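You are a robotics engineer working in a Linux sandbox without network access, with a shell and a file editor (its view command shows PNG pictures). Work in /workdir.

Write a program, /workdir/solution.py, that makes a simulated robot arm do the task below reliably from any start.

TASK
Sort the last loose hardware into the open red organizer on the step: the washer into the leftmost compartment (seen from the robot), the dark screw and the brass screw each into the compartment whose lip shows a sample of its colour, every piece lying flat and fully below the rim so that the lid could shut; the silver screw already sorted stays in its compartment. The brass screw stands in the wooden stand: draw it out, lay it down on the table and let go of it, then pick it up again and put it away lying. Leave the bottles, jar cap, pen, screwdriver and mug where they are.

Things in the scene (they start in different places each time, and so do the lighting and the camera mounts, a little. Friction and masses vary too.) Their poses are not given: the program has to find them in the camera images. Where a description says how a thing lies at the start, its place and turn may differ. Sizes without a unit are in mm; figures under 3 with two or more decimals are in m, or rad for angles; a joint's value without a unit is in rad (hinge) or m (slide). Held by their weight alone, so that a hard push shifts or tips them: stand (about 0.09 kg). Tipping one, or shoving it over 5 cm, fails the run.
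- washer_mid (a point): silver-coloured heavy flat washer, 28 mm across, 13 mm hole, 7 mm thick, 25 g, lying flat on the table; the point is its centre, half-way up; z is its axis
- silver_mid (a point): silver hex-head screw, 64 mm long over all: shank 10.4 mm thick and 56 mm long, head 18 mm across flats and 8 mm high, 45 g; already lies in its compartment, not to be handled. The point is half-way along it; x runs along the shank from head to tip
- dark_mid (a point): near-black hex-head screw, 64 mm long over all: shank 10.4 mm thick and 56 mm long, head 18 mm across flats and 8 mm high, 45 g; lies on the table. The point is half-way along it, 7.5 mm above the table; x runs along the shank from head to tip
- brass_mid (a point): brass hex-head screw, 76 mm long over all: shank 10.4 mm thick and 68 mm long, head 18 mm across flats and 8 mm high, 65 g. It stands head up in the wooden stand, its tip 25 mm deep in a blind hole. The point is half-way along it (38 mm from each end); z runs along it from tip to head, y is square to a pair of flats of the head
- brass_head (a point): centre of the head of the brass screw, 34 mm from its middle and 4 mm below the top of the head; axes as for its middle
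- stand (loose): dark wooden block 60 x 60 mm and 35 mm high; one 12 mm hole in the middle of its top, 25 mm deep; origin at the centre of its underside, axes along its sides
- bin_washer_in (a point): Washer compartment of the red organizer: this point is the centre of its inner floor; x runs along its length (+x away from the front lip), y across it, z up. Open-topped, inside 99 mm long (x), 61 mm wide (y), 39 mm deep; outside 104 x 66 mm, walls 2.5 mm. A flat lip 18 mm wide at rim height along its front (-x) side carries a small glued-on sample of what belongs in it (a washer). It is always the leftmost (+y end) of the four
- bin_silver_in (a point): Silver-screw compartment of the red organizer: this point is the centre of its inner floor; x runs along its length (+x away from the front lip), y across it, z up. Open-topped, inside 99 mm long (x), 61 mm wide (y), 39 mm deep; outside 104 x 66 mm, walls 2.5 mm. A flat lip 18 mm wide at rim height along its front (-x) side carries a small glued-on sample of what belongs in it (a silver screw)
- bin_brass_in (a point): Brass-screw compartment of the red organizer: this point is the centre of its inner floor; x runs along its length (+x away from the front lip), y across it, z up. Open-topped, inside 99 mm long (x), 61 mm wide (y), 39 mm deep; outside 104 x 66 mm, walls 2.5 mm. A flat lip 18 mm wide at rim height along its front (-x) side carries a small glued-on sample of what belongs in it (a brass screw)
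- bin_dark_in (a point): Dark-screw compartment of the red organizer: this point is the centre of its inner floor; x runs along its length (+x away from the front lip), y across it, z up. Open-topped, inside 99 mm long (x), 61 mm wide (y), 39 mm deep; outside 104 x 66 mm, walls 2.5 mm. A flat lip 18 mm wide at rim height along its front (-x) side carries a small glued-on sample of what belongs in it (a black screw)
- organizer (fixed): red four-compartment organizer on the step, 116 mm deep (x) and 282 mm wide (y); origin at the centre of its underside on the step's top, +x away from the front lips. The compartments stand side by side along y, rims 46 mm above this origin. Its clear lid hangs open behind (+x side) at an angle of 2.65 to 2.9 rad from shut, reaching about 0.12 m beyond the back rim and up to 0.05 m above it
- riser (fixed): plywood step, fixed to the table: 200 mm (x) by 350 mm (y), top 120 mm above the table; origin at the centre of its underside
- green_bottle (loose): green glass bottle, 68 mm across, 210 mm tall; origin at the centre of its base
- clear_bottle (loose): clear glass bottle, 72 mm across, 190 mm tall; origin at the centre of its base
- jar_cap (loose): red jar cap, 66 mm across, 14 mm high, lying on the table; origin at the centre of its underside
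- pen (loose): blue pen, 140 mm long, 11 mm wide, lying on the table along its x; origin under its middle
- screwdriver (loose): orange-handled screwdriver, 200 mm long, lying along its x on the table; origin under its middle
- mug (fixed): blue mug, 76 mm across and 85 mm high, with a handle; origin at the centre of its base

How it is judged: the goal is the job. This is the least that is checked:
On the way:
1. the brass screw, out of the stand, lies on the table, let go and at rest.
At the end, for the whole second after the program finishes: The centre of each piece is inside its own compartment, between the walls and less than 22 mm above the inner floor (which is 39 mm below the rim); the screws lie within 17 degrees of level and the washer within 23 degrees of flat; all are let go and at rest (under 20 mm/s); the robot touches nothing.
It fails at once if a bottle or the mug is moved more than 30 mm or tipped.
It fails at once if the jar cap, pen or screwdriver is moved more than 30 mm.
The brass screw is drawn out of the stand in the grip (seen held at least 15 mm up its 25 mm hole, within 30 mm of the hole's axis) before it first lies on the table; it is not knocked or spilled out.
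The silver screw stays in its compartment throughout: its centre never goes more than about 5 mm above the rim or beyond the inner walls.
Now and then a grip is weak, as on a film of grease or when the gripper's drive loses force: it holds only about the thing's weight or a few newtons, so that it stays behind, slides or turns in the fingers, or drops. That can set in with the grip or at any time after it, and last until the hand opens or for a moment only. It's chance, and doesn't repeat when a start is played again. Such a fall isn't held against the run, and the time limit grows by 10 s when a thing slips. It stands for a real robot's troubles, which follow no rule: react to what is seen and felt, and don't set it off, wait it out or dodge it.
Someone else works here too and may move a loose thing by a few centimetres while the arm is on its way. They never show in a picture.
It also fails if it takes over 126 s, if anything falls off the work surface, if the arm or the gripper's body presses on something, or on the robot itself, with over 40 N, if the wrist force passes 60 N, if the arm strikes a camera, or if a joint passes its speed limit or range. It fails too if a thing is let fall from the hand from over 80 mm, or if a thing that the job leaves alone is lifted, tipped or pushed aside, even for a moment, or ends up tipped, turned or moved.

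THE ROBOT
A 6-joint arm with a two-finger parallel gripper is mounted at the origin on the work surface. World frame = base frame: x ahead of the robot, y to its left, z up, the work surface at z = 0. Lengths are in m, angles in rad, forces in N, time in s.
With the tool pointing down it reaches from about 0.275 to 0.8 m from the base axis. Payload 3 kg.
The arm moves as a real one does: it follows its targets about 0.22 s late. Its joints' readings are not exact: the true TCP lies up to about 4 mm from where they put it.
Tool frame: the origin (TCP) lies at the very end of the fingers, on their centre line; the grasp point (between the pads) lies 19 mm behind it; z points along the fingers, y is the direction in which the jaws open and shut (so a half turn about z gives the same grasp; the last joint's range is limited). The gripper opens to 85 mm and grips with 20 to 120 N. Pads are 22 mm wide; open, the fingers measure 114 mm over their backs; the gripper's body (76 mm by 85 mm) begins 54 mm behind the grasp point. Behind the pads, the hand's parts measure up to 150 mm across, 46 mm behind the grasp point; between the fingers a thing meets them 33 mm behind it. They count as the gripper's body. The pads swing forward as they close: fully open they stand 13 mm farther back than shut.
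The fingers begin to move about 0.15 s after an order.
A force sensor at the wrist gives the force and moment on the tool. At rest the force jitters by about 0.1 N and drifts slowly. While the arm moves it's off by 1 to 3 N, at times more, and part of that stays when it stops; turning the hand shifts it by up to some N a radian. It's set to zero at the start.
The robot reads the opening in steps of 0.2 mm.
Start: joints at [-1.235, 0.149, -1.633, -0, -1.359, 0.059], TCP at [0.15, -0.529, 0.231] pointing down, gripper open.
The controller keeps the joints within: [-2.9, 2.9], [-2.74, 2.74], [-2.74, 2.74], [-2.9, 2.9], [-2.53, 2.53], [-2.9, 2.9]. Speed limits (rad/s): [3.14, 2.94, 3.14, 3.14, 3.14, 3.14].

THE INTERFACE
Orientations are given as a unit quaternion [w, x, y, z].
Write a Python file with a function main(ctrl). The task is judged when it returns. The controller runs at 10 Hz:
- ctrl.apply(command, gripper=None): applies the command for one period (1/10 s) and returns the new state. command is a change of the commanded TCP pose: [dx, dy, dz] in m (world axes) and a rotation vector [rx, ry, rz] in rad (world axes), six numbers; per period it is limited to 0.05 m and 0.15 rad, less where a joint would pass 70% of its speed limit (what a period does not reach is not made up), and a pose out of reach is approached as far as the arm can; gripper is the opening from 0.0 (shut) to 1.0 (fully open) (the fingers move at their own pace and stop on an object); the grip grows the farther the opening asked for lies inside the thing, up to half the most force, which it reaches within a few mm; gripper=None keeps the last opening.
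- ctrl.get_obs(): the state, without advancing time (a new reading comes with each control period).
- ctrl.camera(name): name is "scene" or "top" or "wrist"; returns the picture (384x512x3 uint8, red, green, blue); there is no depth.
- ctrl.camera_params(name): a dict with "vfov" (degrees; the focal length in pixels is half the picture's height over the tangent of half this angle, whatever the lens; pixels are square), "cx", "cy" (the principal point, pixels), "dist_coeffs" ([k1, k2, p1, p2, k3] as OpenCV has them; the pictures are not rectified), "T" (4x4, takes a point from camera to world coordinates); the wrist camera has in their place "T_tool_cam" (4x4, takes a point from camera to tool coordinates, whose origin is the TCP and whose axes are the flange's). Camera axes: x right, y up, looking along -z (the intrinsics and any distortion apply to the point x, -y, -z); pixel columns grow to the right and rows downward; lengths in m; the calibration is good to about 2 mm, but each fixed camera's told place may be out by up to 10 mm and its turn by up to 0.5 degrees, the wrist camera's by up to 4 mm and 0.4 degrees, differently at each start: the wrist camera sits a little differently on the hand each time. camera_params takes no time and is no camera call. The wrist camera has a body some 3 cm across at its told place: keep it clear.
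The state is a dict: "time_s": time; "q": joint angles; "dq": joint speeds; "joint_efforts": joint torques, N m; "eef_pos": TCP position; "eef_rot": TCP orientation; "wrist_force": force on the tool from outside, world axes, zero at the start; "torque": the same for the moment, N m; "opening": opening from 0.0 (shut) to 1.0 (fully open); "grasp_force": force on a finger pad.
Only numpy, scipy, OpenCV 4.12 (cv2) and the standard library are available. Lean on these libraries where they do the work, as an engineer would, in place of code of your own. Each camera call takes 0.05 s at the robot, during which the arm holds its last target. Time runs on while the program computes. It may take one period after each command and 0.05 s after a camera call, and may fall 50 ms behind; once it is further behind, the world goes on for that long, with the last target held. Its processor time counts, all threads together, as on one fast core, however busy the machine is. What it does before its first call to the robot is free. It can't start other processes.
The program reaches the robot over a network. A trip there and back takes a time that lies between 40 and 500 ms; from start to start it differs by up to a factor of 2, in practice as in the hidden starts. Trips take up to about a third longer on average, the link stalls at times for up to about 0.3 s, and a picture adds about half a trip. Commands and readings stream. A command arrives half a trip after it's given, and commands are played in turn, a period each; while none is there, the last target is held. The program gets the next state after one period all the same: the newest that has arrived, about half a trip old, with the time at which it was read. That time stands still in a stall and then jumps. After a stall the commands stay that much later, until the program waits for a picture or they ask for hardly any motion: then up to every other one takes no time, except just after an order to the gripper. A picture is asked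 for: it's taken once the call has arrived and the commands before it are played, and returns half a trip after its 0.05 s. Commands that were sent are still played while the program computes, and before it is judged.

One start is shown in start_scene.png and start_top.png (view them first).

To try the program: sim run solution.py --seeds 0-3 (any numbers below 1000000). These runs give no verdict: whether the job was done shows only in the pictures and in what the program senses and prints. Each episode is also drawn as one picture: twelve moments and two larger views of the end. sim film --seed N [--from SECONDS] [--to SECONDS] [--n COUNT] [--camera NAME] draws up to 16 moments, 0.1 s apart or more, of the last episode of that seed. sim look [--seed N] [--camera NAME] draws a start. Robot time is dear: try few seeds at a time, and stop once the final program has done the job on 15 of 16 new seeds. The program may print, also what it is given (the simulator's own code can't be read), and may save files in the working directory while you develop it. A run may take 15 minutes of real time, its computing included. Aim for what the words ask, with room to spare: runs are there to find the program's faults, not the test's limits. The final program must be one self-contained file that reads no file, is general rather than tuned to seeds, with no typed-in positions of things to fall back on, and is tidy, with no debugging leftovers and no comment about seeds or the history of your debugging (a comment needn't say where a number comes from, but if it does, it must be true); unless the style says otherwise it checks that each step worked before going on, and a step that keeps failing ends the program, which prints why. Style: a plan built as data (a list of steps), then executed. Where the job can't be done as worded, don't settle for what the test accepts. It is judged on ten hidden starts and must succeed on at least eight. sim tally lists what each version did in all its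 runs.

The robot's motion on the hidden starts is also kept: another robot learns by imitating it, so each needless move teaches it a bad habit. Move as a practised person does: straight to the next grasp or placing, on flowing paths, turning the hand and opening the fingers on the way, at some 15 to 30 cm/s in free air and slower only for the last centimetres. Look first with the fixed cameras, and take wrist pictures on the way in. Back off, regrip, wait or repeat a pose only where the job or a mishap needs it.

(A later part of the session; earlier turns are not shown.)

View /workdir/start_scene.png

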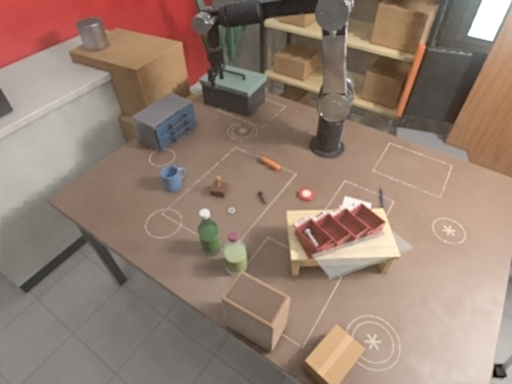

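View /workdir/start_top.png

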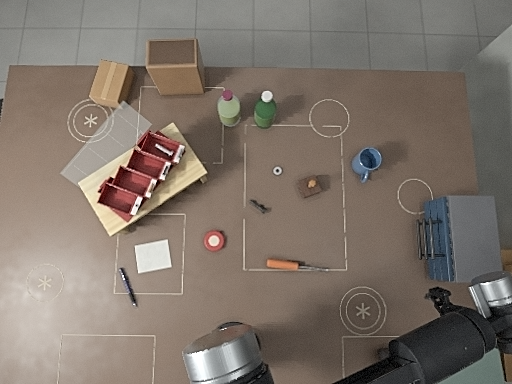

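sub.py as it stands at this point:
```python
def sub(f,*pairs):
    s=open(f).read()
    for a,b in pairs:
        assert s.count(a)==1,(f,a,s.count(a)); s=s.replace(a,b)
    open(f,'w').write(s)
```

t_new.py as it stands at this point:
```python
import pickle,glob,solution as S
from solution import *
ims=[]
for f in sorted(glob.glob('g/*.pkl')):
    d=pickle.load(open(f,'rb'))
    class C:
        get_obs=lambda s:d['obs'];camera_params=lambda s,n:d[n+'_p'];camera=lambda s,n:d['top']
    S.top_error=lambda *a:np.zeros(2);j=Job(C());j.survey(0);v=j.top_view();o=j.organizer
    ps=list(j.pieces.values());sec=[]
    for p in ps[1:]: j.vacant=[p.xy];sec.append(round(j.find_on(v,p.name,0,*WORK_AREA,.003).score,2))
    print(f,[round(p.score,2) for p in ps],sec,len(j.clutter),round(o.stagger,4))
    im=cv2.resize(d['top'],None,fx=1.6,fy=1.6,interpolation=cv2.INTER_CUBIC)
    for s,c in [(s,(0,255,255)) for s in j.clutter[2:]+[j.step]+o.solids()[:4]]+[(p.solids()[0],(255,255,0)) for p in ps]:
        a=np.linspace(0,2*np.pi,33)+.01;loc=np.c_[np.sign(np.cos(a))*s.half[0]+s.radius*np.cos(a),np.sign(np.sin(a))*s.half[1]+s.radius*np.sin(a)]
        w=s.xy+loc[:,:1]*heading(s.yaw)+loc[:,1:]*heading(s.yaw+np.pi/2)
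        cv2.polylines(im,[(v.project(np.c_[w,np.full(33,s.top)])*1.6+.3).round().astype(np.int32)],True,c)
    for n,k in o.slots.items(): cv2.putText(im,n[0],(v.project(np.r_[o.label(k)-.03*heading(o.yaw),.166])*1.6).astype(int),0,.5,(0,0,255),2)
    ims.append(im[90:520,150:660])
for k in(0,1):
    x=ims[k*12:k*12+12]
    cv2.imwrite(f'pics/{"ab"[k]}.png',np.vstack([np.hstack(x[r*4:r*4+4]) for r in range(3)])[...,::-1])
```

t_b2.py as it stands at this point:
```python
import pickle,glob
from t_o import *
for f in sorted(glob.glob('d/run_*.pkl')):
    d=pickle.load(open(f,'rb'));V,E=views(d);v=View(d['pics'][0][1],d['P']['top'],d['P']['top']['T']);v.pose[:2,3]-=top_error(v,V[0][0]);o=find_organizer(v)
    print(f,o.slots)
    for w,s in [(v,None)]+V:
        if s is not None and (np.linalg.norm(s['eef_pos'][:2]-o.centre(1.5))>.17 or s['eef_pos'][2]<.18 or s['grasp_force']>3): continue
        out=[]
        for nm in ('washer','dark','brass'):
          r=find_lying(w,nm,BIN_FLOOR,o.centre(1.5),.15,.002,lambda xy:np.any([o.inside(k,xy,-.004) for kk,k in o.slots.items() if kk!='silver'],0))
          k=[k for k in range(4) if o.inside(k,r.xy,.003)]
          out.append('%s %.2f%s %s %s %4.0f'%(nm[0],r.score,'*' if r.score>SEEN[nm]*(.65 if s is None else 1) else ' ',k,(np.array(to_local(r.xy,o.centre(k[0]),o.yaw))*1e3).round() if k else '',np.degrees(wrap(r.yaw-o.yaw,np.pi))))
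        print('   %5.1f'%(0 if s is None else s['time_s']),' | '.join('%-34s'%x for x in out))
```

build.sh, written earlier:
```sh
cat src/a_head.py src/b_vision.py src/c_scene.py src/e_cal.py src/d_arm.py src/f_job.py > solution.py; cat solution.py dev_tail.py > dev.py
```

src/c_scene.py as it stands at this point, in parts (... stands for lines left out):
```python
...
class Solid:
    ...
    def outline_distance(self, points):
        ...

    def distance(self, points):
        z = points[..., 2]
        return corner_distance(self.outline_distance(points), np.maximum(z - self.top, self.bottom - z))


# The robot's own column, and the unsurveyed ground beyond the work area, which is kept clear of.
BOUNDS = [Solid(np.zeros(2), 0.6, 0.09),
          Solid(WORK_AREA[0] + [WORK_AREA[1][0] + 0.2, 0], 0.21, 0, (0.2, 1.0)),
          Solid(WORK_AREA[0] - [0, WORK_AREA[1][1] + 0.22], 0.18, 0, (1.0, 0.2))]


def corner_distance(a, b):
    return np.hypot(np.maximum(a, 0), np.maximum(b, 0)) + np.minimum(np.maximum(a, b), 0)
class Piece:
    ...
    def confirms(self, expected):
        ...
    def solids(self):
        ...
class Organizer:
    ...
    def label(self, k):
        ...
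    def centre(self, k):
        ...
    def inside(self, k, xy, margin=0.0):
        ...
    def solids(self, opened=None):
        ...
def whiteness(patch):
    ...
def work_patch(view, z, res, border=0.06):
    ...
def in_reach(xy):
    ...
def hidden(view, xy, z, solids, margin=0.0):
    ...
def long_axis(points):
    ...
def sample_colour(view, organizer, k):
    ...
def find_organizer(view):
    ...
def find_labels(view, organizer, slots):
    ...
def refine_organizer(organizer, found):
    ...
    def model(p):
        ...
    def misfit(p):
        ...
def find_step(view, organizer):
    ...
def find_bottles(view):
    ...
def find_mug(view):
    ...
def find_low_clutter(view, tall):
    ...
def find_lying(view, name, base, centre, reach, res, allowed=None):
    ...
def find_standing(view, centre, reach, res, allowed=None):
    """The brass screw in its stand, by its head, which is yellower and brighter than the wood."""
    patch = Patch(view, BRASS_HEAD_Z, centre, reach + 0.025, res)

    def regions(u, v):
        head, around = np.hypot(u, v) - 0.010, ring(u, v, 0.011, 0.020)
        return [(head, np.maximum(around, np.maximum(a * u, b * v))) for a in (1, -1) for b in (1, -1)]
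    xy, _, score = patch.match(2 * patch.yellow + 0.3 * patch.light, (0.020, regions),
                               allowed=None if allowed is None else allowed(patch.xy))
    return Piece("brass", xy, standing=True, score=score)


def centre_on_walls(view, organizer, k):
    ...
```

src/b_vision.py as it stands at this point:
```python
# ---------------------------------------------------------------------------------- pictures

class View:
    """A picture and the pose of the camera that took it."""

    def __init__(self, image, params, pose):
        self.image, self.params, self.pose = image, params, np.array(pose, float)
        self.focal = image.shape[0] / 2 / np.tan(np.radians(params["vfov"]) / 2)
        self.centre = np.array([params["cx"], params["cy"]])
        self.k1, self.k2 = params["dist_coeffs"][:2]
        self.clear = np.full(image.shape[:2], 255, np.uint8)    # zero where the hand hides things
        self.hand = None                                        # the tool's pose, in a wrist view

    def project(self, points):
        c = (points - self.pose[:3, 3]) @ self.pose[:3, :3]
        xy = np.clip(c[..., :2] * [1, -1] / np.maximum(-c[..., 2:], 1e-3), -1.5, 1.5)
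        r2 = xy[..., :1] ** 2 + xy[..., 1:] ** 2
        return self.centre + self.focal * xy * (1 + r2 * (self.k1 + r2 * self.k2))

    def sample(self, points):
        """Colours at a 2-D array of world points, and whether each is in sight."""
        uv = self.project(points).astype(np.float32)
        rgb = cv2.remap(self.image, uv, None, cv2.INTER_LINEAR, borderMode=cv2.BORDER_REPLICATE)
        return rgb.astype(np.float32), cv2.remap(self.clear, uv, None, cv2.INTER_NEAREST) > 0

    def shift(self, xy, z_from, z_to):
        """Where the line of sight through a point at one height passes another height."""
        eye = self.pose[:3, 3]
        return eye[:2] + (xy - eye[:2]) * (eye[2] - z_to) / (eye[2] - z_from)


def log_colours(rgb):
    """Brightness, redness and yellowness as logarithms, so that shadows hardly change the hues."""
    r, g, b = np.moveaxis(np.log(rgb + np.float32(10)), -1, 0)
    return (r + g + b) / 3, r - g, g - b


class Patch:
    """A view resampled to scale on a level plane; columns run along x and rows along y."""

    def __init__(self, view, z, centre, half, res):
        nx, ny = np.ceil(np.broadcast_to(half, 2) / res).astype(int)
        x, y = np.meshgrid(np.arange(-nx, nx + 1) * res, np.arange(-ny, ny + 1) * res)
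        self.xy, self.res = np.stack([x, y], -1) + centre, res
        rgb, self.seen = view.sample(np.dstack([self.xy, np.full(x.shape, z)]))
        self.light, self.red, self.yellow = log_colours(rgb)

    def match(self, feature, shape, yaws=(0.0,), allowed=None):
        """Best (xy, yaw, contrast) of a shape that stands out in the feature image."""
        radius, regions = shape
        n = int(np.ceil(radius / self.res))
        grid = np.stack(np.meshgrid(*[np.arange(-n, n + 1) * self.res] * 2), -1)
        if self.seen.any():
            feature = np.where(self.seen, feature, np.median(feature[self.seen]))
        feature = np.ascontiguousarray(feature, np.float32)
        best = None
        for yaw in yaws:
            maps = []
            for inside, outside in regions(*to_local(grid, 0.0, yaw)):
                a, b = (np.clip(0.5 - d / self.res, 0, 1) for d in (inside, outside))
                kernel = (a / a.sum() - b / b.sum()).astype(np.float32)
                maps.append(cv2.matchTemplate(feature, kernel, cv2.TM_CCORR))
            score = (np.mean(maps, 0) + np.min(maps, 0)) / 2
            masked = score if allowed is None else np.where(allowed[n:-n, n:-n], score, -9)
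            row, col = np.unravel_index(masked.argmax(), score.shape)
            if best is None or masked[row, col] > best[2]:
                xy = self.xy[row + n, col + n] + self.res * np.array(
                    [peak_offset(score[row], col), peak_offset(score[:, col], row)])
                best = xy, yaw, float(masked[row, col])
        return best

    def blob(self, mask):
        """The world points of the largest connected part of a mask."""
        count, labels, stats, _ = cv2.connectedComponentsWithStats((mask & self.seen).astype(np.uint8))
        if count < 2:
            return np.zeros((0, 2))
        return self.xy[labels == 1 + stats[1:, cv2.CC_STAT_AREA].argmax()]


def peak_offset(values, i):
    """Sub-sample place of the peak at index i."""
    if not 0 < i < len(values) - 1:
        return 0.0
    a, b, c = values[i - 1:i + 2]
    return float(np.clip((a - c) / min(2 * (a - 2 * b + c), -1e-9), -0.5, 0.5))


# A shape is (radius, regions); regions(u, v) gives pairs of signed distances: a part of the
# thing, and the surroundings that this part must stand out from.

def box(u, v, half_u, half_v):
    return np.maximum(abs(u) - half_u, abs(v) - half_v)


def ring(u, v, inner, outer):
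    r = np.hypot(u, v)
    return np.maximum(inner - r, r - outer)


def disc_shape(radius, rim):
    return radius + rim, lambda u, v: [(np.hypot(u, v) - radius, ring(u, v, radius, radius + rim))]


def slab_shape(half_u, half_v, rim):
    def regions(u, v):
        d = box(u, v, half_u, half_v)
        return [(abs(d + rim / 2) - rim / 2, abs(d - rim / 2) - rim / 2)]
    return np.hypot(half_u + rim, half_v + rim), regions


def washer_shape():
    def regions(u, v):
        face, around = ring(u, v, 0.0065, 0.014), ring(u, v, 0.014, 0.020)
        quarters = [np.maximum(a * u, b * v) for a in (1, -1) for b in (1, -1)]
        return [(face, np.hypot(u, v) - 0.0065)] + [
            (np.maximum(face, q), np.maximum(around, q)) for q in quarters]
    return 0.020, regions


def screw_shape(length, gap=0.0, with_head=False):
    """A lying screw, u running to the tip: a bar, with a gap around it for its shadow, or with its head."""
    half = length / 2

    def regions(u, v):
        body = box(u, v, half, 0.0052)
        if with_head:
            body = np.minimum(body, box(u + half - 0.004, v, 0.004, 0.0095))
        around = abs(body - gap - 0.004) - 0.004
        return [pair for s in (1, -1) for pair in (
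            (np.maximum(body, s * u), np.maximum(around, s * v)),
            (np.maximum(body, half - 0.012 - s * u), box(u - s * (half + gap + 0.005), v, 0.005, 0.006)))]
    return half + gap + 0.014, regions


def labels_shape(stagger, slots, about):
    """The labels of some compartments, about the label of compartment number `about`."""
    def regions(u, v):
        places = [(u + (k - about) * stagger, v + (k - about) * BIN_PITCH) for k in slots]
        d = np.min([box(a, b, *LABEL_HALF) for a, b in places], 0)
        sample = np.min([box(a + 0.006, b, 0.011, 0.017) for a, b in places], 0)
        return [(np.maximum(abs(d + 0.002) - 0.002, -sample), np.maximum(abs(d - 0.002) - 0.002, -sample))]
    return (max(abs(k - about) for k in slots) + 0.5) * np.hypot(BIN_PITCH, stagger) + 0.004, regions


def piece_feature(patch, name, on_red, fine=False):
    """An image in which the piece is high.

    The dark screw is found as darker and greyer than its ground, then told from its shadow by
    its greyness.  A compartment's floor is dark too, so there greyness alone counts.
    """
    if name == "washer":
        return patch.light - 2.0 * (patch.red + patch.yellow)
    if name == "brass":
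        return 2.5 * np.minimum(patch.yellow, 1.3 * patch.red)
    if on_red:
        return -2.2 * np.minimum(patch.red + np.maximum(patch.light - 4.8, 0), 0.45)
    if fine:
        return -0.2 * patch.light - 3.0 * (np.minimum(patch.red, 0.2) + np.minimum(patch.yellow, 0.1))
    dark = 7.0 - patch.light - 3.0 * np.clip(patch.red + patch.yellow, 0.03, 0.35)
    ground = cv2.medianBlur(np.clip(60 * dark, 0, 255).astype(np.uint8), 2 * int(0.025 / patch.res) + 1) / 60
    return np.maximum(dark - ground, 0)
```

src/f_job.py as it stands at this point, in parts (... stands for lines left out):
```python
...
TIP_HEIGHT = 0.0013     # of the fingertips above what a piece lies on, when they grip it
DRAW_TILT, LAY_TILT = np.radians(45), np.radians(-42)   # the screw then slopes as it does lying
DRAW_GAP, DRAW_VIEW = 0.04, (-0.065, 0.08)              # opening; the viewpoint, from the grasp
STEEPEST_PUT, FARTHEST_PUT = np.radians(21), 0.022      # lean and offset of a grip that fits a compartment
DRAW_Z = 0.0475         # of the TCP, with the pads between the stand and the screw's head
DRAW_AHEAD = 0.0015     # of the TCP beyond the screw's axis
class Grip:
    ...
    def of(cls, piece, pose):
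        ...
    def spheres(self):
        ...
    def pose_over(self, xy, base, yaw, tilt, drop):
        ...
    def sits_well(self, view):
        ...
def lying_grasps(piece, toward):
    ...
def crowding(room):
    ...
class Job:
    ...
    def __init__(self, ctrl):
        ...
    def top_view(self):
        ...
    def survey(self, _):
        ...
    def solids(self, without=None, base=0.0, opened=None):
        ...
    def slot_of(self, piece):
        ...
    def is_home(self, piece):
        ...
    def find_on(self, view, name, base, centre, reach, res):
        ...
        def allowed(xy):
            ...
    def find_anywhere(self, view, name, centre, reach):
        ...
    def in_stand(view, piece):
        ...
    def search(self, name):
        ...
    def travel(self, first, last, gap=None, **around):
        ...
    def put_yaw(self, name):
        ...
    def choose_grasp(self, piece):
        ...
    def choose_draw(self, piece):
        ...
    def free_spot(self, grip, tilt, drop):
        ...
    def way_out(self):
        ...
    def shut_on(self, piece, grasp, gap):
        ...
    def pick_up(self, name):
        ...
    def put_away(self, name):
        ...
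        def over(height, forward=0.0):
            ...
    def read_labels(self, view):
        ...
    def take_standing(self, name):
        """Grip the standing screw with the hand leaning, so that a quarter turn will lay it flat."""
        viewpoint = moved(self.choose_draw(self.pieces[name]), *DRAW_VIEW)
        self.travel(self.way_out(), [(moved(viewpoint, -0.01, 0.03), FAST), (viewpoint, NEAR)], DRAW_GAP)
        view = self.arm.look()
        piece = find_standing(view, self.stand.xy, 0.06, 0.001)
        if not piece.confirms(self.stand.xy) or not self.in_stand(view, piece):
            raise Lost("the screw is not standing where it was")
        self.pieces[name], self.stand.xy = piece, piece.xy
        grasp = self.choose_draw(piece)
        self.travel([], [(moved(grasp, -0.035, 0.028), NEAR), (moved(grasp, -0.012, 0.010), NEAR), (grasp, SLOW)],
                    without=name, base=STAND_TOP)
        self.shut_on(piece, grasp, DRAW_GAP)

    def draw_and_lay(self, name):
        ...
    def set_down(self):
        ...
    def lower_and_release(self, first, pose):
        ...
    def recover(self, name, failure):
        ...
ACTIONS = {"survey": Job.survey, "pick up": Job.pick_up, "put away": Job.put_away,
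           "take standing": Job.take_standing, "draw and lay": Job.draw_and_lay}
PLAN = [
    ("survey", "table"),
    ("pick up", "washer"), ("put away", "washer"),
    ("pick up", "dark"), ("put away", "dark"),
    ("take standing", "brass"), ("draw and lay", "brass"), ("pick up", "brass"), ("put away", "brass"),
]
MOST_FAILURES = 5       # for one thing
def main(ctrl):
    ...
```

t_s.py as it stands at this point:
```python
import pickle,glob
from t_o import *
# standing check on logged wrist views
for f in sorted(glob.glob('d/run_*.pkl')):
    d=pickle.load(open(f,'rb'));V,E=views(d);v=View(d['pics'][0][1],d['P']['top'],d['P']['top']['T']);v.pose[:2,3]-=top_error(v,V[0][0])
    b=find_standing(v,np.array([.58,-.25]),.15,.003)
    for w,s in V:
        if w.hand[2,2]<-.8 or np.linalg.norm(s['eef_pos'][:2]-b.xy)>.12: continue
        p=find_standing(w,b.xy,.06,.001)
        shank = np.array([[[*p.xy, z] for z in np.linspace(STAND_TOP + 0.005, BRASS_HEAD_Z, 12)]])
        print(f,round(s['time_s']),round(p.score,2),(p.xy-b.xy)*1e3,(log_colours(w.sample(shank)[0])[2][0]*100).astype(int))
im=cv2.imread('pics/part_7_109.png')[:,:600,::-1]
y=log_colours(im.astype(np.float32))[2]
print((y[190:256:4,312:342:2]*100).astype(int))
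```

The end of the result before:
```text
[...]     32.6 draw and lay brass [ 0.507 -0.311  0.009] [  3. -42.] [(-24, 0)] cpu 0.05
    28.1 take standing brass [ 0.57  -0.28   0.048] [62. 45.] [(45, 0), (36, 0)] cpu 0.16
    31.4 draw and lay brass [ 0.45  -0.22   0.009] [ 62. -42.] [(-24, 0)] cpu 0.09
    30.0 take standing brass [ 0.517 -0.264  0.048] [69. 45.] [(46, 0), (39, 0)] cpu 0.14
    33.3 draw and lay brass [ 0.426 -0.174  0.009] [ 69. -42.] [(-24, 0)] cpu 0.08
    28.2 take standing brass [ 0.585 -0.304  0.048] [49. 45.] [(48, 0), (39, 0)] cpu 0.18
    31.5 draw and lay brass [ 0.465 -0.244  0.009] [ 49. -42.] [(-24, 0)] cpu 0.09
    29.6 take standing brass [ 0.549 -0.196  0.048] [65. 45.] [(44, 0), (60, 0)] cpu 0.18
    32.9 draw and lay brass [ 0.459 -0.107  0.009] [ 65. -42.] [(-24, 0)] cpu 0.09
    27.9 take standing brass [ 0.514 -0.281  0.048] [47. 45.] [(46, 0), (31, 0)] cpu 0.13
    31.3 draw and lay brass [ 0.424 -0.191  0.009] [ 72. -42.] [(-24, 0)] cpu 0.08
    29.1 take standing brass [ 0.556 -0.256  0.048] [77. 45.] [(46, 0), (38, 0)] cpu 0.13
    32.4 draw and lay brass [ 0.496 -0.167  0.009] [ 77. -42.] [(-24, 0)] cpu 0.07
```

```bash
cd /workdir && grep -B1 FAIL o.txt; grep -A1 survey o.txt | grep washer | cut -c1-120
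```

```text
d/seed2.pkl survey 1.41 [0.17, 0.59, 0.52]
   FAIL pick up washer no clear path was found
--
g/s90938.pkl survey 1.93 [0.16, 0.52, 0.46]
   FAIL pick up washer no clear path was found
g/s93012.pkl survey 1.31 [0.14, 0.63, 0.48]
   FAIL pick up washer no clear path was found
     5.6 pick up washer [ 0.518 -0.13   0.001] [-70.   0.] [(51, 0), (46, 0)] cpu 0.10
     6.9 pick up washer [ 0.492 -0.005  0.001] [-62.   0.] [(41, 2), (60, 0)] cpu 0.38
   FAIL pick up washer no clear path was found
     5.7 pick up washer [ 0.498 -0.087  0.001] [-73.   0.] [(41, 0), (60, 0)] cpu 0.13
     5.3 pick up washer [ 0.477 -0.197  0.001] [-54.   0.] [(50, 0), (39, 0)] cpu 0.12
     6.9 pick up washer [ 0.454 -0.071  0.001] [-51.   0.] [(37, 2), (60, 0)] cpu 0.44
     5.2 pick up washer [ 0.433 -0.185  0.001] [-26.   0.] [(46, 0), (33, 0)] cpu 0.14
     5.2 pick up washer [ 0.516 -0.256  0.001] [-45.   0.] [(47, 0), (37, 0)] cpu 0.13
     5.7 pick up washer [ 0.487 -0.08   0.001] [-67.   0.] [(32, 0), (60, 0)] cpu 0.12
     5.4 pick up washer [ 0.424 -0.102  0.001] [-2.  0.] [(7, 0), (24, 0)] cpu 0.42
     5.7 pick up washer [ 0.518 -0.092  0.001] [-47.   0.] [(44, 0), (41, 0)] cpu 0.13
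     5.6 pick up washer [ 0.562 -0.106  0.004] [-136.  -20.] [(22, 0), (23, 0)] cpu 0.49
     6.6 pick up washer [ 0.434 -0.102  0.001] [-47.   0.] [(20, 2), (56, 0)] cpu 0.44
     5.6 pick up washer [ 0.467 -0.092  0.001] [-52.   0.] [(26, 0), (38, 0)] cpu 0.07
     6.5 pick up washer [ 0.487 -0.023  0.001] [-61.   0.] [(26, 1), (32, 0)] cpu 0.30
     5.6 pick up washer [ 0.599 -0.219  0.001] [-104.    0.] [(47, 0), (22, 0)] cpu 0.15
     5.5 pick up washer [ 0.504 -0.143  0.001] [-66.   0.] [(51, 0), (60, 0)] cpu 0.11
     5.2 pick up washer [ 0.485 -0.258  0.001] [-72.   0.] [(48, 0), (60, 0)] cpu 0.11
     5.9 pick up washer [ 0.513 -0.026  0.001] [-58.   0.] [(25, 0), (41, 0)] cpu 0.10
     5.5 pick up washer [ 0.463 -0.105  0.001] [-18.   0.] [(29, 0), (23, 0)] cpu 0.11
     5.7 pick up washer [ 0.515 -0.091  0.001] [-64.   0.] [(48, 0), (60, 0)] cpu 0.12
     6.9 pick up washer [ 0.439 -0.067  0.001] [-69.   0.] [(27, 2), (60, 0)] cpu 0.32
     5.0 pick up washer [ 0.44  -0.248  0.001] [-17.   0.] [(47, 0), (28, 0)] cpu 0.09
     5.1 pick up washer [ 0.516 -0.304  0.001] [-50.   0.] [(46, 0), (41, 0)] cpu 0.14
     4.7 pick up washer [ 0.357 -0.32   0.001] [-53.   0.] [(45, 0), (60, 0)] cpu 0.13
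     6.3 pick up washer [ 0.437 -0.12   0.001] [-22.   0.] [(24, 2), (29, 0)] cpu 0.35
     7.2 pick up washer [0.433 0.031 0.001] [-72.   0.] [(23, 2), (52, 0)] cpu 0.57
     5.3 pick up washer [ 0.423 -0.156  0.001] [-34.   0.] [(28, 0), (34, 0)] cpu 0.14
     5.1 pick up washer [ 0.448 -0.247  0.001] [-48.   0.] [(48, 0), (43, 0)] cpu 0.14
     7.1 pick up washer [ 0.452 -0.011  0.001] [-70.   0.] [(37, 2), (50, 0)] cpu 0.57
     5.2 pick up washer [ 0.397 -0.171  0.001] [-69.   0.] [(21, 0), (46, 0)] cpu 0.37
     6.8 pick up washer [ 0.448 -0.086  0.001] [-67.   0.] [(38, 2), (54, 0)] cpu 0.53
     5.1 pick up washer [ 0.391 -0.198  0.001] [-28.   0.] [(27, 0), (32, 0)] cpu 0.11
     5.6 pick up washer [ 0.537 -0.169  0.001] [-71.   0.] [(51, 0), (28, 0)] cpu 0.10
     5.3 pick up washer [ 0.433 -0.143  0.001] [-31.   0.] [(27, 0), (25, 0)] cpu 0.12
   FAIL pick up washer no clear path was found
   FAIL pick up washer no clear path was found
     5.7 pick up washer [ 0.527 -0.108  0.001] [-85.   0.] [(52, 0), (20, 0)] cpu 0.17
     5.5 pick up washer [ 0.458 -0.126  0.001] [-63.   0.] [(35, 0), (31, 0)] cpu 0.11
     5.6 pick up washer [ 0.526 -0.125  0.001] [-73.   0.] [(51, 0), (29, 0)] cpu 0.11
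```

```bash
cd /workdir && python3 - <<'E'
from sub import sub
sub('src/c_scene.py',("Solid(np.zeros(2), 0.6, 0.09)","Solid(np.zeros(2), 0.36, 0.09)"))
E
sh build.sh; python3 t_plan.py d/seed{0..15}.pkl g/*.pkl > o.txt 2>&1; grep -iE "FAIL|Error" o.txt; grep -A1 survey o.txt | grep washer | cut -c1-120;  grep -E "\([0-9], |\(1[0-5], |\(-" o.txt | grep -v "draw and"
```

```text
     5.6 pick up washer [ 0.518 -0.13   0.001] [-70.   0.] [(51, 0), (46, 0)] cpu 0.12
     5.9 pick up washer [ 0.492 -0.005  0.001] [-62.   0.] [(52, 0), (60, 0)] cpu 0.11
     5.3 pick up washer [ 0.477 -0.136  0.004] [24. 20.] [(49, 0), (22, 0)] cpu 0.38
     5.7 pick up washer [ 0.498 -0.087  0.001] [-73.   0.] [(52, 0), (60, 0)] cpu 0.11
     5.3 pick up washer [ 0.477 -0.197  0.001] [-54.   0.] [(50, 0), (39, 0)] cpu 0.11
     5.6 pick up washer [ 0.454 -0.071  0.001] [-51.   0.] [(52, 0), (60, 0)] cpu 0.11
     5.2 pick up washer [ 0.433 -0.185  0.001] [-26.   0.] [(50, 0), (33, 0)] cpu 0.11
     5.2 pick up washer [ 0.516 -0.256  0.001] [-45.   0.] [(47, 0), (37, 0)] cpu 0.11
     5.7 pick up washer [ 0.487 -0.08   0.001] [-67.   0.] [(52, 0), (60, 0)] cpu 0.11
     5.4 pick up washer [ 0.424 -0.102  0.001] [-2.  0.] [(51, 0), (24, 0)] cpu 0.15
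     5.7 pick up washer [ 0.518 -0.092  0.001] [-47.   0.] [(44, 0), (41, 0)] cpu 0.12
     5.6 pick up washer [ 0.562 -0.106  0.004] [-136.  -20.] [(22, 0), (23, 0)] cpu 0.36
     5.5 pick up washer [ 0.434 -0.102  0.001] [-47.   0.] [(51, 0), (56, 0)] cpu 0.12
     5.6 pick up washer [ 0.467 -0.092  0.001] [-52.   0.] [(51, 0), (38, 0)] cpu 0.09
     5.8 pick up washer [ 0.487 -0.023  0.001] [-61.   0.] [(33, 0), (32, 0)] cpu 0.08
     5.6 pick up washer [ 0.599 -0.219  0.001] [-104.    0.] [(47, 0), (22, 0)] cpu 0.11
     5.5 pick up washer [ 0.504 -0.143  0.001] [-66.   0.] [(51, 0), (60, 0)] cpu 0.10
     5.2 pick up washer [ 0.485 -0.258  0.001] [-72.   0.] [(48, 0), (60, 0)] cpu 0.09
     5.9 pick up washer [ 0.513 -0.026  0.001] [-58.   0.] [(42, 0), (41, 0)] cpu 0.12
     5.5 pick up washer [ 0.463 -0.105  0.001] [-18.   0.] [(47, 0), (23, 0)] cpu 0.12
     5.7 pick up washer [ 0.515 -0.091  0.001] [-64.   0.] [(52, 0), (60, 0)] cpu 0.11
     5.6 pick up washer [ 0.439 -0.067  0.001] [-69.   0.] [(52, 0), (60, 0)] cpu 0.13
     5.0 pick up washer [ 0.44  -0.248  0.001] [-17.   0.] [(47, 0), (28, 0)] cpu 0.08
     5.1 pick up washer [ 0.516 -0.304  0.001] [-50.   0.] [(46, 0), (41, 0)] cpu 0.08
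     4.7 pick up washer [ 0.357 -0.32   0.001] [-53.   0.] [(45, 0), (60, 0)] cpu 0.08
     5.4 pick up washer [ 0.437 -0.12   0.001] [-22.   0.] [(51, 0), (29, 0)] cpu 0.14
     5.9 pick up washer [0.433 0.031 0.001] [-72.   0.] [(52, 0), (52, 0)] cpu 0.14
     5.3 pick up washer [ 0.423 -0.156  0.001] [-34.   0.] [(51, 0), (34, 0)] cpu 0.13
     5.1 pick up washer [ 0.448 -0.247  0.001] [-48.   0.] [(48, 0), (43, 0)] cpu 0.13
     5.8 pick up washer [ 0.452 -0.011  0.001] [-70.   0.] [(52, 0), (50, 0)] cpu 0.14
     5.2 pick up washer [ 0.397 -0.171  0.001] [-69.   0.] [(51, 0), (51, 0)] cpu 0.14
     5.6 pick up washer [ 0.448 -0.086  0.001] [-67.   0.] [(52, 0), (54, 0)] cpu 0.15
     5.1 pick up washer [ 0.391 -0.198  0.001] [-28.   0.] [(50, 0), (32, 0)] cpu 0.14
     5.6 pick up washer [ 0.537 -0.169  0.001] [-71.   0.] [(51, 0), (28, 0)] cpu 0.13
     5.3 pick up washer [ 0.433 -0.143  0.001] [-31.   0.] [(51, 0), (25, 0)] cpu 0.13
     5.5 pick up washer [ 0.514 -0.095  0.004] [-3. 20.] [(51, 0), (24, 0)] cpu 0.27
     5.7 pick up washer [ 0.46  -0.023  0.002] [-30.  10.] [(46, 0), (22, 0)] cpu 0.22
     5.7 pick up washer [ 0.527 -0.108  0.001] [-85.   0.] [(52, 0), (20, 0)] cpu 0.15
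     5.5 pick up washer [ 0.458 -0.126  0.001] [-63.   0.] [(51, 0), (31, 0)] cpu 0.13
     5.6 pick up washer [ 0.526 -0.125  0.001] [-73.   0.] [(51, 0), (29, 0)] cpu 0.13
    36.5 pick up brass [ 0.45  -0.201  0.001] [60.  0.] [(7, 0), (39, 0)] cpu 0.11
    37.6 pick up brass [ 0.461 -0.117  0.001] [78.  0.] [(7, 0), (27, 0)] cpu 0.11
    36.1 pick up brass [ 0.468 -0.311  0.001] [4. 0.] [(7, 0), (60, 0)] cpu 0.10
    36.5 pick up brass [ 0.468 -0.183  0.001] [67.  0.] [(7, 0), (45, 0)] cpu 0.11
    36.9 pick up brass [ 0.407 -0.225  0.001] [56.  0.] [(7, 0), (44, 0)] cpu 0.11
    36.2 pick up brass [ 0.447 -0.236  0.001] [49.  0.] [(7, 0), (43, 0)] cpu 0.11
    35.4 pick up brass [ 0.499 -0.3    0.001] [4. 0.] [(7, 0), (34, 0)] cpu 0.10
    23.6 put away dark [0.602 0.115 0.214] [65.  0.] [(14, 0)] cpu 0.06
    35.9 pick up brass [ 0.473 -0.257  0.001] [45.  0.] [(7, 0), (38, 0)] cpu 0.11
    36.3 pick up brass [ 0.483 -0.242  0.001] [33.  0.] [(7, 0), (37, 0)] cpu 0.12
    17.3 pick up dark [ 0.528 -0.138  0.001] [24.  0.] [(30, 0), (11, 0)] cpu 0.25
    23.7 put away dark [0.619 0.176 0.214] [68.  0.] [(13, 0)] cpu 0.07
    35.7 pick up brass [ 0.462 -0.124  0.001] [68.  0.] [(7, 0), (42, 0)] cpu 0.10
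    35.8 pick up brass [ 0.459 -0.166  0.001] [88.  0.] [(7, 0), (42, 0)] cpu 0.12
    17.5 pick up dark [ 0.445 -0.047  0.003] [48. 10.] [(14, 0), (23, 0)] cpu 0.14
    36.3 pick up brass [ 0.513 -0.22   0.001] [-1.  0.] [(7, 0), (60, 0)] cpu 0.09
    35.3 pick up brass [ 0.443 -0.316  0.001] [33.  0.] [(7, 0), (60, 0)] cpu 0.07
    35.9 pick up brass [ 0.45  -0.064  0.001] [58.  0.] [(7, 0), (40, 0)] cpu 0.07
    35.9 pick up brass [ 0.484 -0.191  0.001] [84.  0.] [(7, 0), (40, 0)] cpu 0.08
    37.1 pick up brass [ 0.455 -0.191  0.001] [56.  0.] [(7, 0), (40, 0)] cpu 0.08
    35.3 pick up brass [ 0.484 -0.229  0.001] [54.  0.] [(7, 0), (43, 0)] cpu 0.14
    16.5 pick up dark [ 0.497 -0.151  0.001] [-60.   0.] [(15, 0), (36, 0)] cpu 0.10
    35.7 pick up brass [ 0.429 -0.289  0.001] [28.  0.] [(7, 0), (59, 0)] cpu 0.13
    36.9 pick up brass [ 0.455 -0.161  0.001] [82.  0.] [(7, 0), (40, 0)] cpu 0.11
    16.7 pick up dark [ 0.381 -0.174  0.001] [48.  0.] [(31, 0), (14, 0)] cpu 0.20
    35.1 pick up brass [ 0.458 -0.273  0.001] [22.  0.] [(7, 0), (58, 0)] cpu 0.11
    36.6 pick up brass [ 0.528 -0.153  0.001] [76.  0.] [(7, 0), (37, 0)] cpu 0.11
    23.8 put away dark [0.57  0.134 0.214] [71.  0.] [(10, 0)] cpu 0.06
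    36.0 pick up brass [ 0.431 -0.254  0.001] [31.  0.] [(7, 0), (37, 0)] cpu 0.11
    36.0 pick up brass [ 0.484 -0.254  0.001] [33.  0.] [(7, 0), (37, 0)] cpu 0.14
    35.9 pick up brass [ 0.486 -0.273  0.001] [30.  0.] [(7, 0), (59, 0)] cpu 0.14
    34.8 pick up brass [ 0.463 -0.284  0.001] [17.  0.] [(7, 0), (36, 0)] cpu 0.09
    35.9 pick up brass [ 0.46  -0.161  0.001] [83.  0.] [(7, 0), (38, 0)] cpu 0.08
    36.6 pick up brass [ 0.483 -0.121  0.001] [68.  0.] [(7, 0), (44, 0)] cpu 0.12
    16.2 pick up dark [ 0.549 -0.085  0.003] [48. 10.] [(15, 0), (26, 0)] cpu 0.15
    34.3 pick up brass [ 0.453 -0.31   0.001] [16.  0.] [(7, 0), (60, 0)] cpu 0.11
    36.0 pick up brass [ 0.433 -0.232  0.001] [42.  0.] [(7, 0), (39, 0)] cpu 0.14
    37.5 pick up brass [ 0.449 -0.087  0.001] [70.  0.] [(7, 0), (58, 0)] cpu 0.14
    35.2 pick up brass [ 0.444 -0.197  0.001] [86.  0.] [(7, 0), (41, 0)] cpu 0.14
    35.1 pick up brass [ 0.513 -0.311  0.001] [3. 0.] [(7, 0), (34, 0)] cpu 0.08
    35.1 pick up brass [ 0.453 -0.216  0.001] [62.  0.] [(7, 0), (45, 0)] cpu 0.11
    37.0 pick up brass [ 0.428 -0.169  0.001] [69.  0.] [(7, 0), (35, 0)] cpu 0.10
    35.2 pick up brass [ 0.468 -0.24   0.001] [49.  0.] [(7, 0), (43, 0)] cpu 0.10
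    35.2 pick up brass [ 0.41  -0.285  0.001] [27.  0.] [(7, 0), (59, 0)] cpu 0.10
    35.5 pick up brass [ 0.476 -0.27   0.001] [35.  0.] [(7, 0), (37, 0)] cpu 0.11
    36.6 pick up brass [ 0.461 -0.102  0.001] [65.  0.] [(7, 0), (43, 0)] cpu 0.11
    35.0 pick up brass [ 0.426 -0.186  0.001] [72.  0.] [(7, 0), (40, 0)] cpu 0.14
    36.1 pick up brass [ 0.497 -0.162  0.001] [77.  0.] [(7, 0), (37, 0)] cpu 0.13
```

```bash
cd /workdir && sim run dev.py --seeds 109-110
```

```text
seed 109: ran (48.12 s, 1.49 s of it while the program computed)
  peaks (forces smoothed over 0.04 s; joint_speed as a share of its limit): {'wrist_N': 15.83, 'joint_speed': 0.44}
  printed:
       . ({0: array([1.5, 0.1]), 1: array([-0. , -0.4]), 2: array([-0.6, -0.9]), 3: array([-1.7,  0.1])}, {})
       . (1, array([ 0.225, -0.006], dtype=float32))
       . (2, array([0.787, 0.003], dtype=float32))
       . (3, array([0.425, 0.09 ], dtype=float32))
       . ('brass', array([ 0.564, -0.316]), 0, 0.0, 0.17)
       . ('washer', array([ 0.458, -0.028]), 0, 0.0, 0.45)
       . ('dark', array([ 0.393, -0.228]), 132, 0.0, 0.48)
    1.0 survey table [ 0.15  -0.529  0.231 -1.294  0.   ] gap 85.0 F 0
       . ('washer', array([ 0.46 , -0.028]), 0, 0.0, 0.61)
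    7.2 pick up washer [ 0.46  -0.028  0.001 -0.86   0.   ] gap 25.4 F 30
       . ({1: array([ 1. , -1.2])}, {'washer': 0, 'silver': 1, 'dark': 2, 'brass': 3})
       . (1, array([ 0.096, -0.015], dtype=float32))
       . ({1: array([-0.2, -0.2]), 2: array([-0.6, -0.1])}, {'washer': 0, 'silver': 1, 'dark': 2, 'brass': 3})
       . (1, array([ 0.366, -0.021], dtype=float32))
       . (2, array([ 0.819, -0.011], dtype=float32))
       . ('washer', array([0.506, 0.239]), 0, 0.127, 1.51)
    13.9 put away washer [ 0.546  0.217  0.234 -0.511  0.   ] gap 36.0 F 0
       . ('dark', array([ 0.395, -0.226]), 314, 0.0, 0.72)
    19.1 pick up dark [ 0.392 -0.222  0.001 -0.803  0.   ] gap 8.1 F 49
       . ('dark', array([0.597, 0.144]), 62, 0.127, 0.59)
    26.1 put away dark [0.576 0.106 0.214 1.057 0.   ] gap 18.5 F 0
       . ('brass', array([ 0.596, -0.377]), 0, 0.0, 0.37)
    29.3 s, take standing brass: the screw is not standing where it was
       . ({}, {'washer': 0, 'silver': 1, 'dark': 2, 'brass': 3})
       . ('brass', array([ 0.546, -0.441]), 342, 0.0, 0.16)
       . ('brass', array([ 0.381, -0.037]), 0, 0.12, -9.0)
       . ('brass', array([0.423, 0.016]), 0, 0.127, -9.0)
       . ('brass', array([ 0.595, -0.34 ]), 124, 0.035, 0.12)
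       . ('brass', array([ 0.57 , -0.316]), 0, 0.0, 0.42)
       . ('brass', array([ 0.596, -0.377]), 0, 0.0, 0.37)
    33.7 s, take standing brass: the screw is not standing where it was
       . ({}, {'washer': 0, 'silver': 1, 'dark': 2, 'brass': 3})
       . ('brass', array([ 0.544, -0.449]), -4, 0.0, 0.15)
       . ('brass', array([ 0.381, -0.037]), 0, 0.12, -9.0)
       . ('brass', array([0.423, 0.016]), 0, 0.127, -9.0)
       . ('brass', array([ 0.585, -0.349]), 98, 0.035, 0.11)
       . ('brass', array([ 0.571, -0.315]), 0, 0.0, 0.41)
       . ('brass', array([ 0.597, -0.377]), 0, 0.0, 0.37)
    38.0 s, take standing brass: the screw is not standing where it was
       . ({}, {'washer': 0, 'silver': 1, 'dark': 2, 'brass': 3})
       . ('brass', array([ 0.657, -0.389]), 254, 0.0, 0.15)
       . ('brass', array([ 0.381, -0.037]), 0, 0.12, -9.0)
       . ('brass', array([0.423, 0.016]), 0, 0.127, -9.0)
       . ('brass', array([ 0.585, -0.349]), 98, 0.035, 0.11)
       . ('brass', array([ 0.571, -0.315]), 0, 0.0, 0.41)
       . ('brass', array([ 0.597, -0.377]), 0, 0.0, 0.37)
    42.3 s, take standing brass: the screw is not standing where it was
       . ({}, {'washer': 0, 'silver': 1, 'dark': 2, 'brass': 3})
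       . ('brass', array([ 0.544, -0.448]), -6, 0.0, 0.15)
       . ('brass', array([ 0.381, -0.037]), 0, 0.12, -9.0)
       . ('brass', array([0.423, 0.016]), 0, 0.127, -9.0)
       . ('brass', array([ 0.585, -0.349]), 98, 0.035, 0.12)
       . ('brass', array([ 0.571, -0.315]), 0, 0.0, 0.41)
       . ('brass', array([ 0.597, -0.377]), 0, 0.0, 0.37)
    46.7 s, take standing brass: the screw is not standing where it was
    Stopping: 'take standing brass' cannot be done, because the screw is not standing where it was.
    log 02822
seed 110: ran (46.93 s, 0.68 s of it while the program computed)
  peaks (forces smoothed over 0.04 s; joint_speed as a share of its limit): {'wrist_N': 13.43, 'joint_speed': 0.46}
  printed:
       . ({0: array([-0. , -2.1]), 1: array([-0.1, -0.8]), 2: array([ 0.5, -0. ]), 3: array([0.3, 2.1])}, {})
       . (1, array([0.91 , 0.014], dtype=float32))
       . (2, array([0.395, 0.086], dtype=float32))
       . (3, array([ 0.18 , -0.003], dtype=float32))
       . ('brass', array([ 0.53 , -0.306]), 0, 0.0, 0.19)
       . ('washer', array([ 0.555, -0.137]), 0, 0.0, 0.61)
       . ('dark', array([ 0.631, -0.225]), 96, 0.0, 0.49)
    0.6 survey table [ 0.15  -0.529  0.231 -1.294  0.   ] gap 85.0 F 0
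       . ('washer', array([ 0.556, -0.141]), 0, 0.0, 0.56)
    6.6 pick up washer [ 0.556 -0.141  0.001 -1.217  0.   ] gap 25.6 F 24
       . ({1: array([ 0.1, -3.1])}, {'washer': 0, 'silver': 3, 'dark': 1, 'brass': 2})
       . (1, array([ 1.051, -0.006], dtype=float32))
       . ({1: array([-0.4, -0.5]), 2: array([ 0.1, -0.6])}, {'washer': 0, 'silver': 3, 'dark': 1, 'brass': 2})
       . (1, array([ 0.945, -0.008], dtype=float32))
       . (2, array([0.592, 0.168], dtype=float32))
       . ('washer', array([0.45 , 0.279]), 0, 0.127, 1.4)
    13.5 put away washer [ 0.492  0.264  0.234 -0.345  0.   ] gap 36.0 F 0
       . ('dark', array([ 0.634, -0.229]), 276, 0.0, 0.81)
    18.8 pick up dark [ 0.633 -0.224  0.001  1.676  0.   ] gap 8.5 F 36
       . ('dark', array([0.5  , 0.241]), 250, 0.127, 0.68)
    25.6 put away dark [0.489 0.207 0.214 1.228 0.   ] gap 18.5 F 0
       . ('brass', array([ 0.533, -0.309]), 0, 0.0, 0.35)
    31.4 take standing brass [ 0.534 -0.308  0.048  0.879  0.785] gap 7.9 F 49
    34.8 draw and lay brass [ 0.474 -0.218  0.009  1.315 -0.733] gap 7.9 F 49
       . ('brass', array([ 0.479, -0.222]), 252, 0.0, 0.4)
    38.9 pick up brass [ 0.481 -0.218  0.001  1.257  0.   ] gap 9.2 F 16
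       . ('brass', array([0.553, 0.203]), 250, 0.127, 0.54)
    45.5 put away brass [0.543 0.168 0.214 1.228 0.   ] gap 18.5 F 0
    All three pieces lie in their compartments.
    log 98104
seed 109 drawn, picture: /workdir/pics/film_86_109.png
seed 110 drawn, picture: /workdir/pics/film_86_110.png
2 run
```

```bash
cd /workdir && python3 - <<'E'
from sub import sub
sub('src/c_scene.py',("patch.match(2 * patch.yellow + 0.3 * patch.light, (0.020, regions),","patch.match(2 * np.maximum(patch.yellow, 0.04) + 0.3 * patch.light, (0.020, regions),"))
sub('src/b_vision.py',("return 2.5 * np.minimum(patch.yellow, 1.3 * patch.red)","return 2.5 * np.maximum(np.minimum(patch.yellow, 1.3 * patch.red), 0)"))
sub('src/f_job.py',('''        piece = find_standing(view, self.stand.xy, 0.06, 0.001)
        if not piece.confirms(self.stand.xy) or not self.in_stand(view, piece):
            raise Lost("the screw is not standing where it was")
''','''        for reach in (0.06, 0.015):
            piece = find_standing(view, self.stand.xy, reach, 0.001)
            if piece.confirms(self.stand.xy) and self.in_stand(view, piece):
                break
        else:
            raise Lost("the screw is not standing where it was")
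'''))
E
sh build.sh; sed -i '/^im=cv2/,$d' t_s.py; sed -i 's/        print(f,round/        q=find_standing(w,b.xy,.06,.001,lambda xy:np.linalg.norm(xy-p.xy,axis=-1)>.025)\n        print(round(q.score,2),f,round/' t_s.py; python3 t_s.py; python3 t_new.py | awk '{print $2,$3,$4}' | sort | head -5; python3 t_b2.py | grep "b 0.[1-9]"
```

```text
0.03 d/run_02822.pkl 29 0.35 [6.3 2.1] [22 27 23 37 28 26 26 37 19 22 23 23]
0.03 d/run_02822.pkl 34 0.36 [5.3 1.9] [25 26 21 33 32 21 29 41 18 23 23 23]
0.03 d/run_02822.pkl 38 0.35 [5.2 1.9] [23 24 19 31 34 21 27 40 18 23 23 23]
0.03 d/run_02822.pkl 42 0.35 [5.3 1.8] [21 25 19 28 32 21 30 38 18 23 23 24]
0.03 d/run_02822.pkl 47 0.35 [5.1 1.9] [22 24 21 37 34 21 27 39 18 22 23 23]
0.03 d/run_05296.pkl 27 0.27 [3.  2.8] [17 22 24 23 28 30 19 27 31 15 18 17]
0.02 d/run_07188.pkl 29 0.29 [10.7 -0.8] [17 17 19 19 20 16 21 24 16 19 20 19]
0.04 d/run_08192.pkl 30 0.32 [-0.  -1.7] [23 22 31 25 27 20 20 34 17 21 22 22]
0.02 d/run_13239.pkl 46 0.3 [-1.7 -1.1] [25 23 25 29 28 21 22 35 17 20 21 20]
0.04 d/run_23167.pkl 41 0.35 [-0.9 -7.9] [42 20 32 21 26 26 23 28 29 23 21 23]
0.05 d/run_81529.pkl 27 0.33 [ 2.3 -3.2] [25 30 25 26 28 26 24 25 23 22 24 23]
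0.04 d/run_87615.pkl 54 0.3 [2.9 6.1] [17 15 23 18 19 20 18 28 16 20 21 21]
0.04 d/run_92596.pkl 29 0.33 [ 8.2 -3.5] [27 26 18 26 29 25 25 28 21 21 22 22]
0.04 d/run_97769.pkl 46 0.23 [4.8 6.9] [22 25 21 28 27 25 24 24 23 14 14 14]
0.04 d/run_98104.pkl 29 0.35 [ 3.3 -3.7] [23 26 21 29 29 25 26 36 18 22 24 24]
[0.14, 0.63, 0.48]
[0.15, 0.6, 0.27]
[0.15, 0.63, 0.43]
[0.16, 0.52, 0.46]
[0.16, 0.58, 0.45]
    44.9 w 0.22  [1] [-26.   6.]  -54       | d 0.65* [1] [-6. -2.]    2         | b 0.45* [3] [-3. -0.]   -0        
    42.3 w 1.42* [0] [2. 5.]  -63           | d 0.57* [3] [-2.  5.]   -5         | b 0.50* [2] [1. 7.]   -1          
    45.3 w 0.28  [1] [-13.   8.]  -78       | d 0.53* [1] [ 5. -3.]   -2         | b 0.39* [3] [ 3. -2.]   -0        
    46.9 w 0.28  [2] [-25.  16.]  -69       | d 0.64* [2] [-2.  8.]    5         | b 0.50* [3] [-2.  7.]    1        
    63.3 w 0.21  [2] [-24.  11.]  -67       | d 0.55* [2] [-6.  2.]    3         | b 0.47* [3] [-13.   1.]   -1      
    74.4 w 0.29  [2] [-26.  10.]  -64       | d 0.61* [2] [-4.  0.]    0         | b 0.46* [3] [-7.  3.]   -2        
    43.2 w 1.42* [0] [-3. -4.]  -65         | d 0.66* [3] [-1. -3.]    1         | b 0.47* [2] [-5. -3.]    1        
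    70.9 w 0.29  [1] [-19.  18.]  -56       | d 0.62* [1] [ 1. 11.]    4         | b 0.46* [3] [1. 9.]    0          
    45.0 w 0.20  [1] [-22.   3.]  -54       | d 0.56* [1] [-1. -6.]   -0         | b 0.45* [3] [-5. -4.]   -0        
    71.1 w 1.49* [0] [6. 8.]  -59           | d 0.54* [2] [5. 8.]   -3           | b 0.52* [1] [ 2. 11.]   -1        
    45.5 w 1.34* [0] [-3. -1.]  -70         | d 0.60* [1] [-3.  1.]    2         | b 0.51* [2] [-2.  3.]   -0
```

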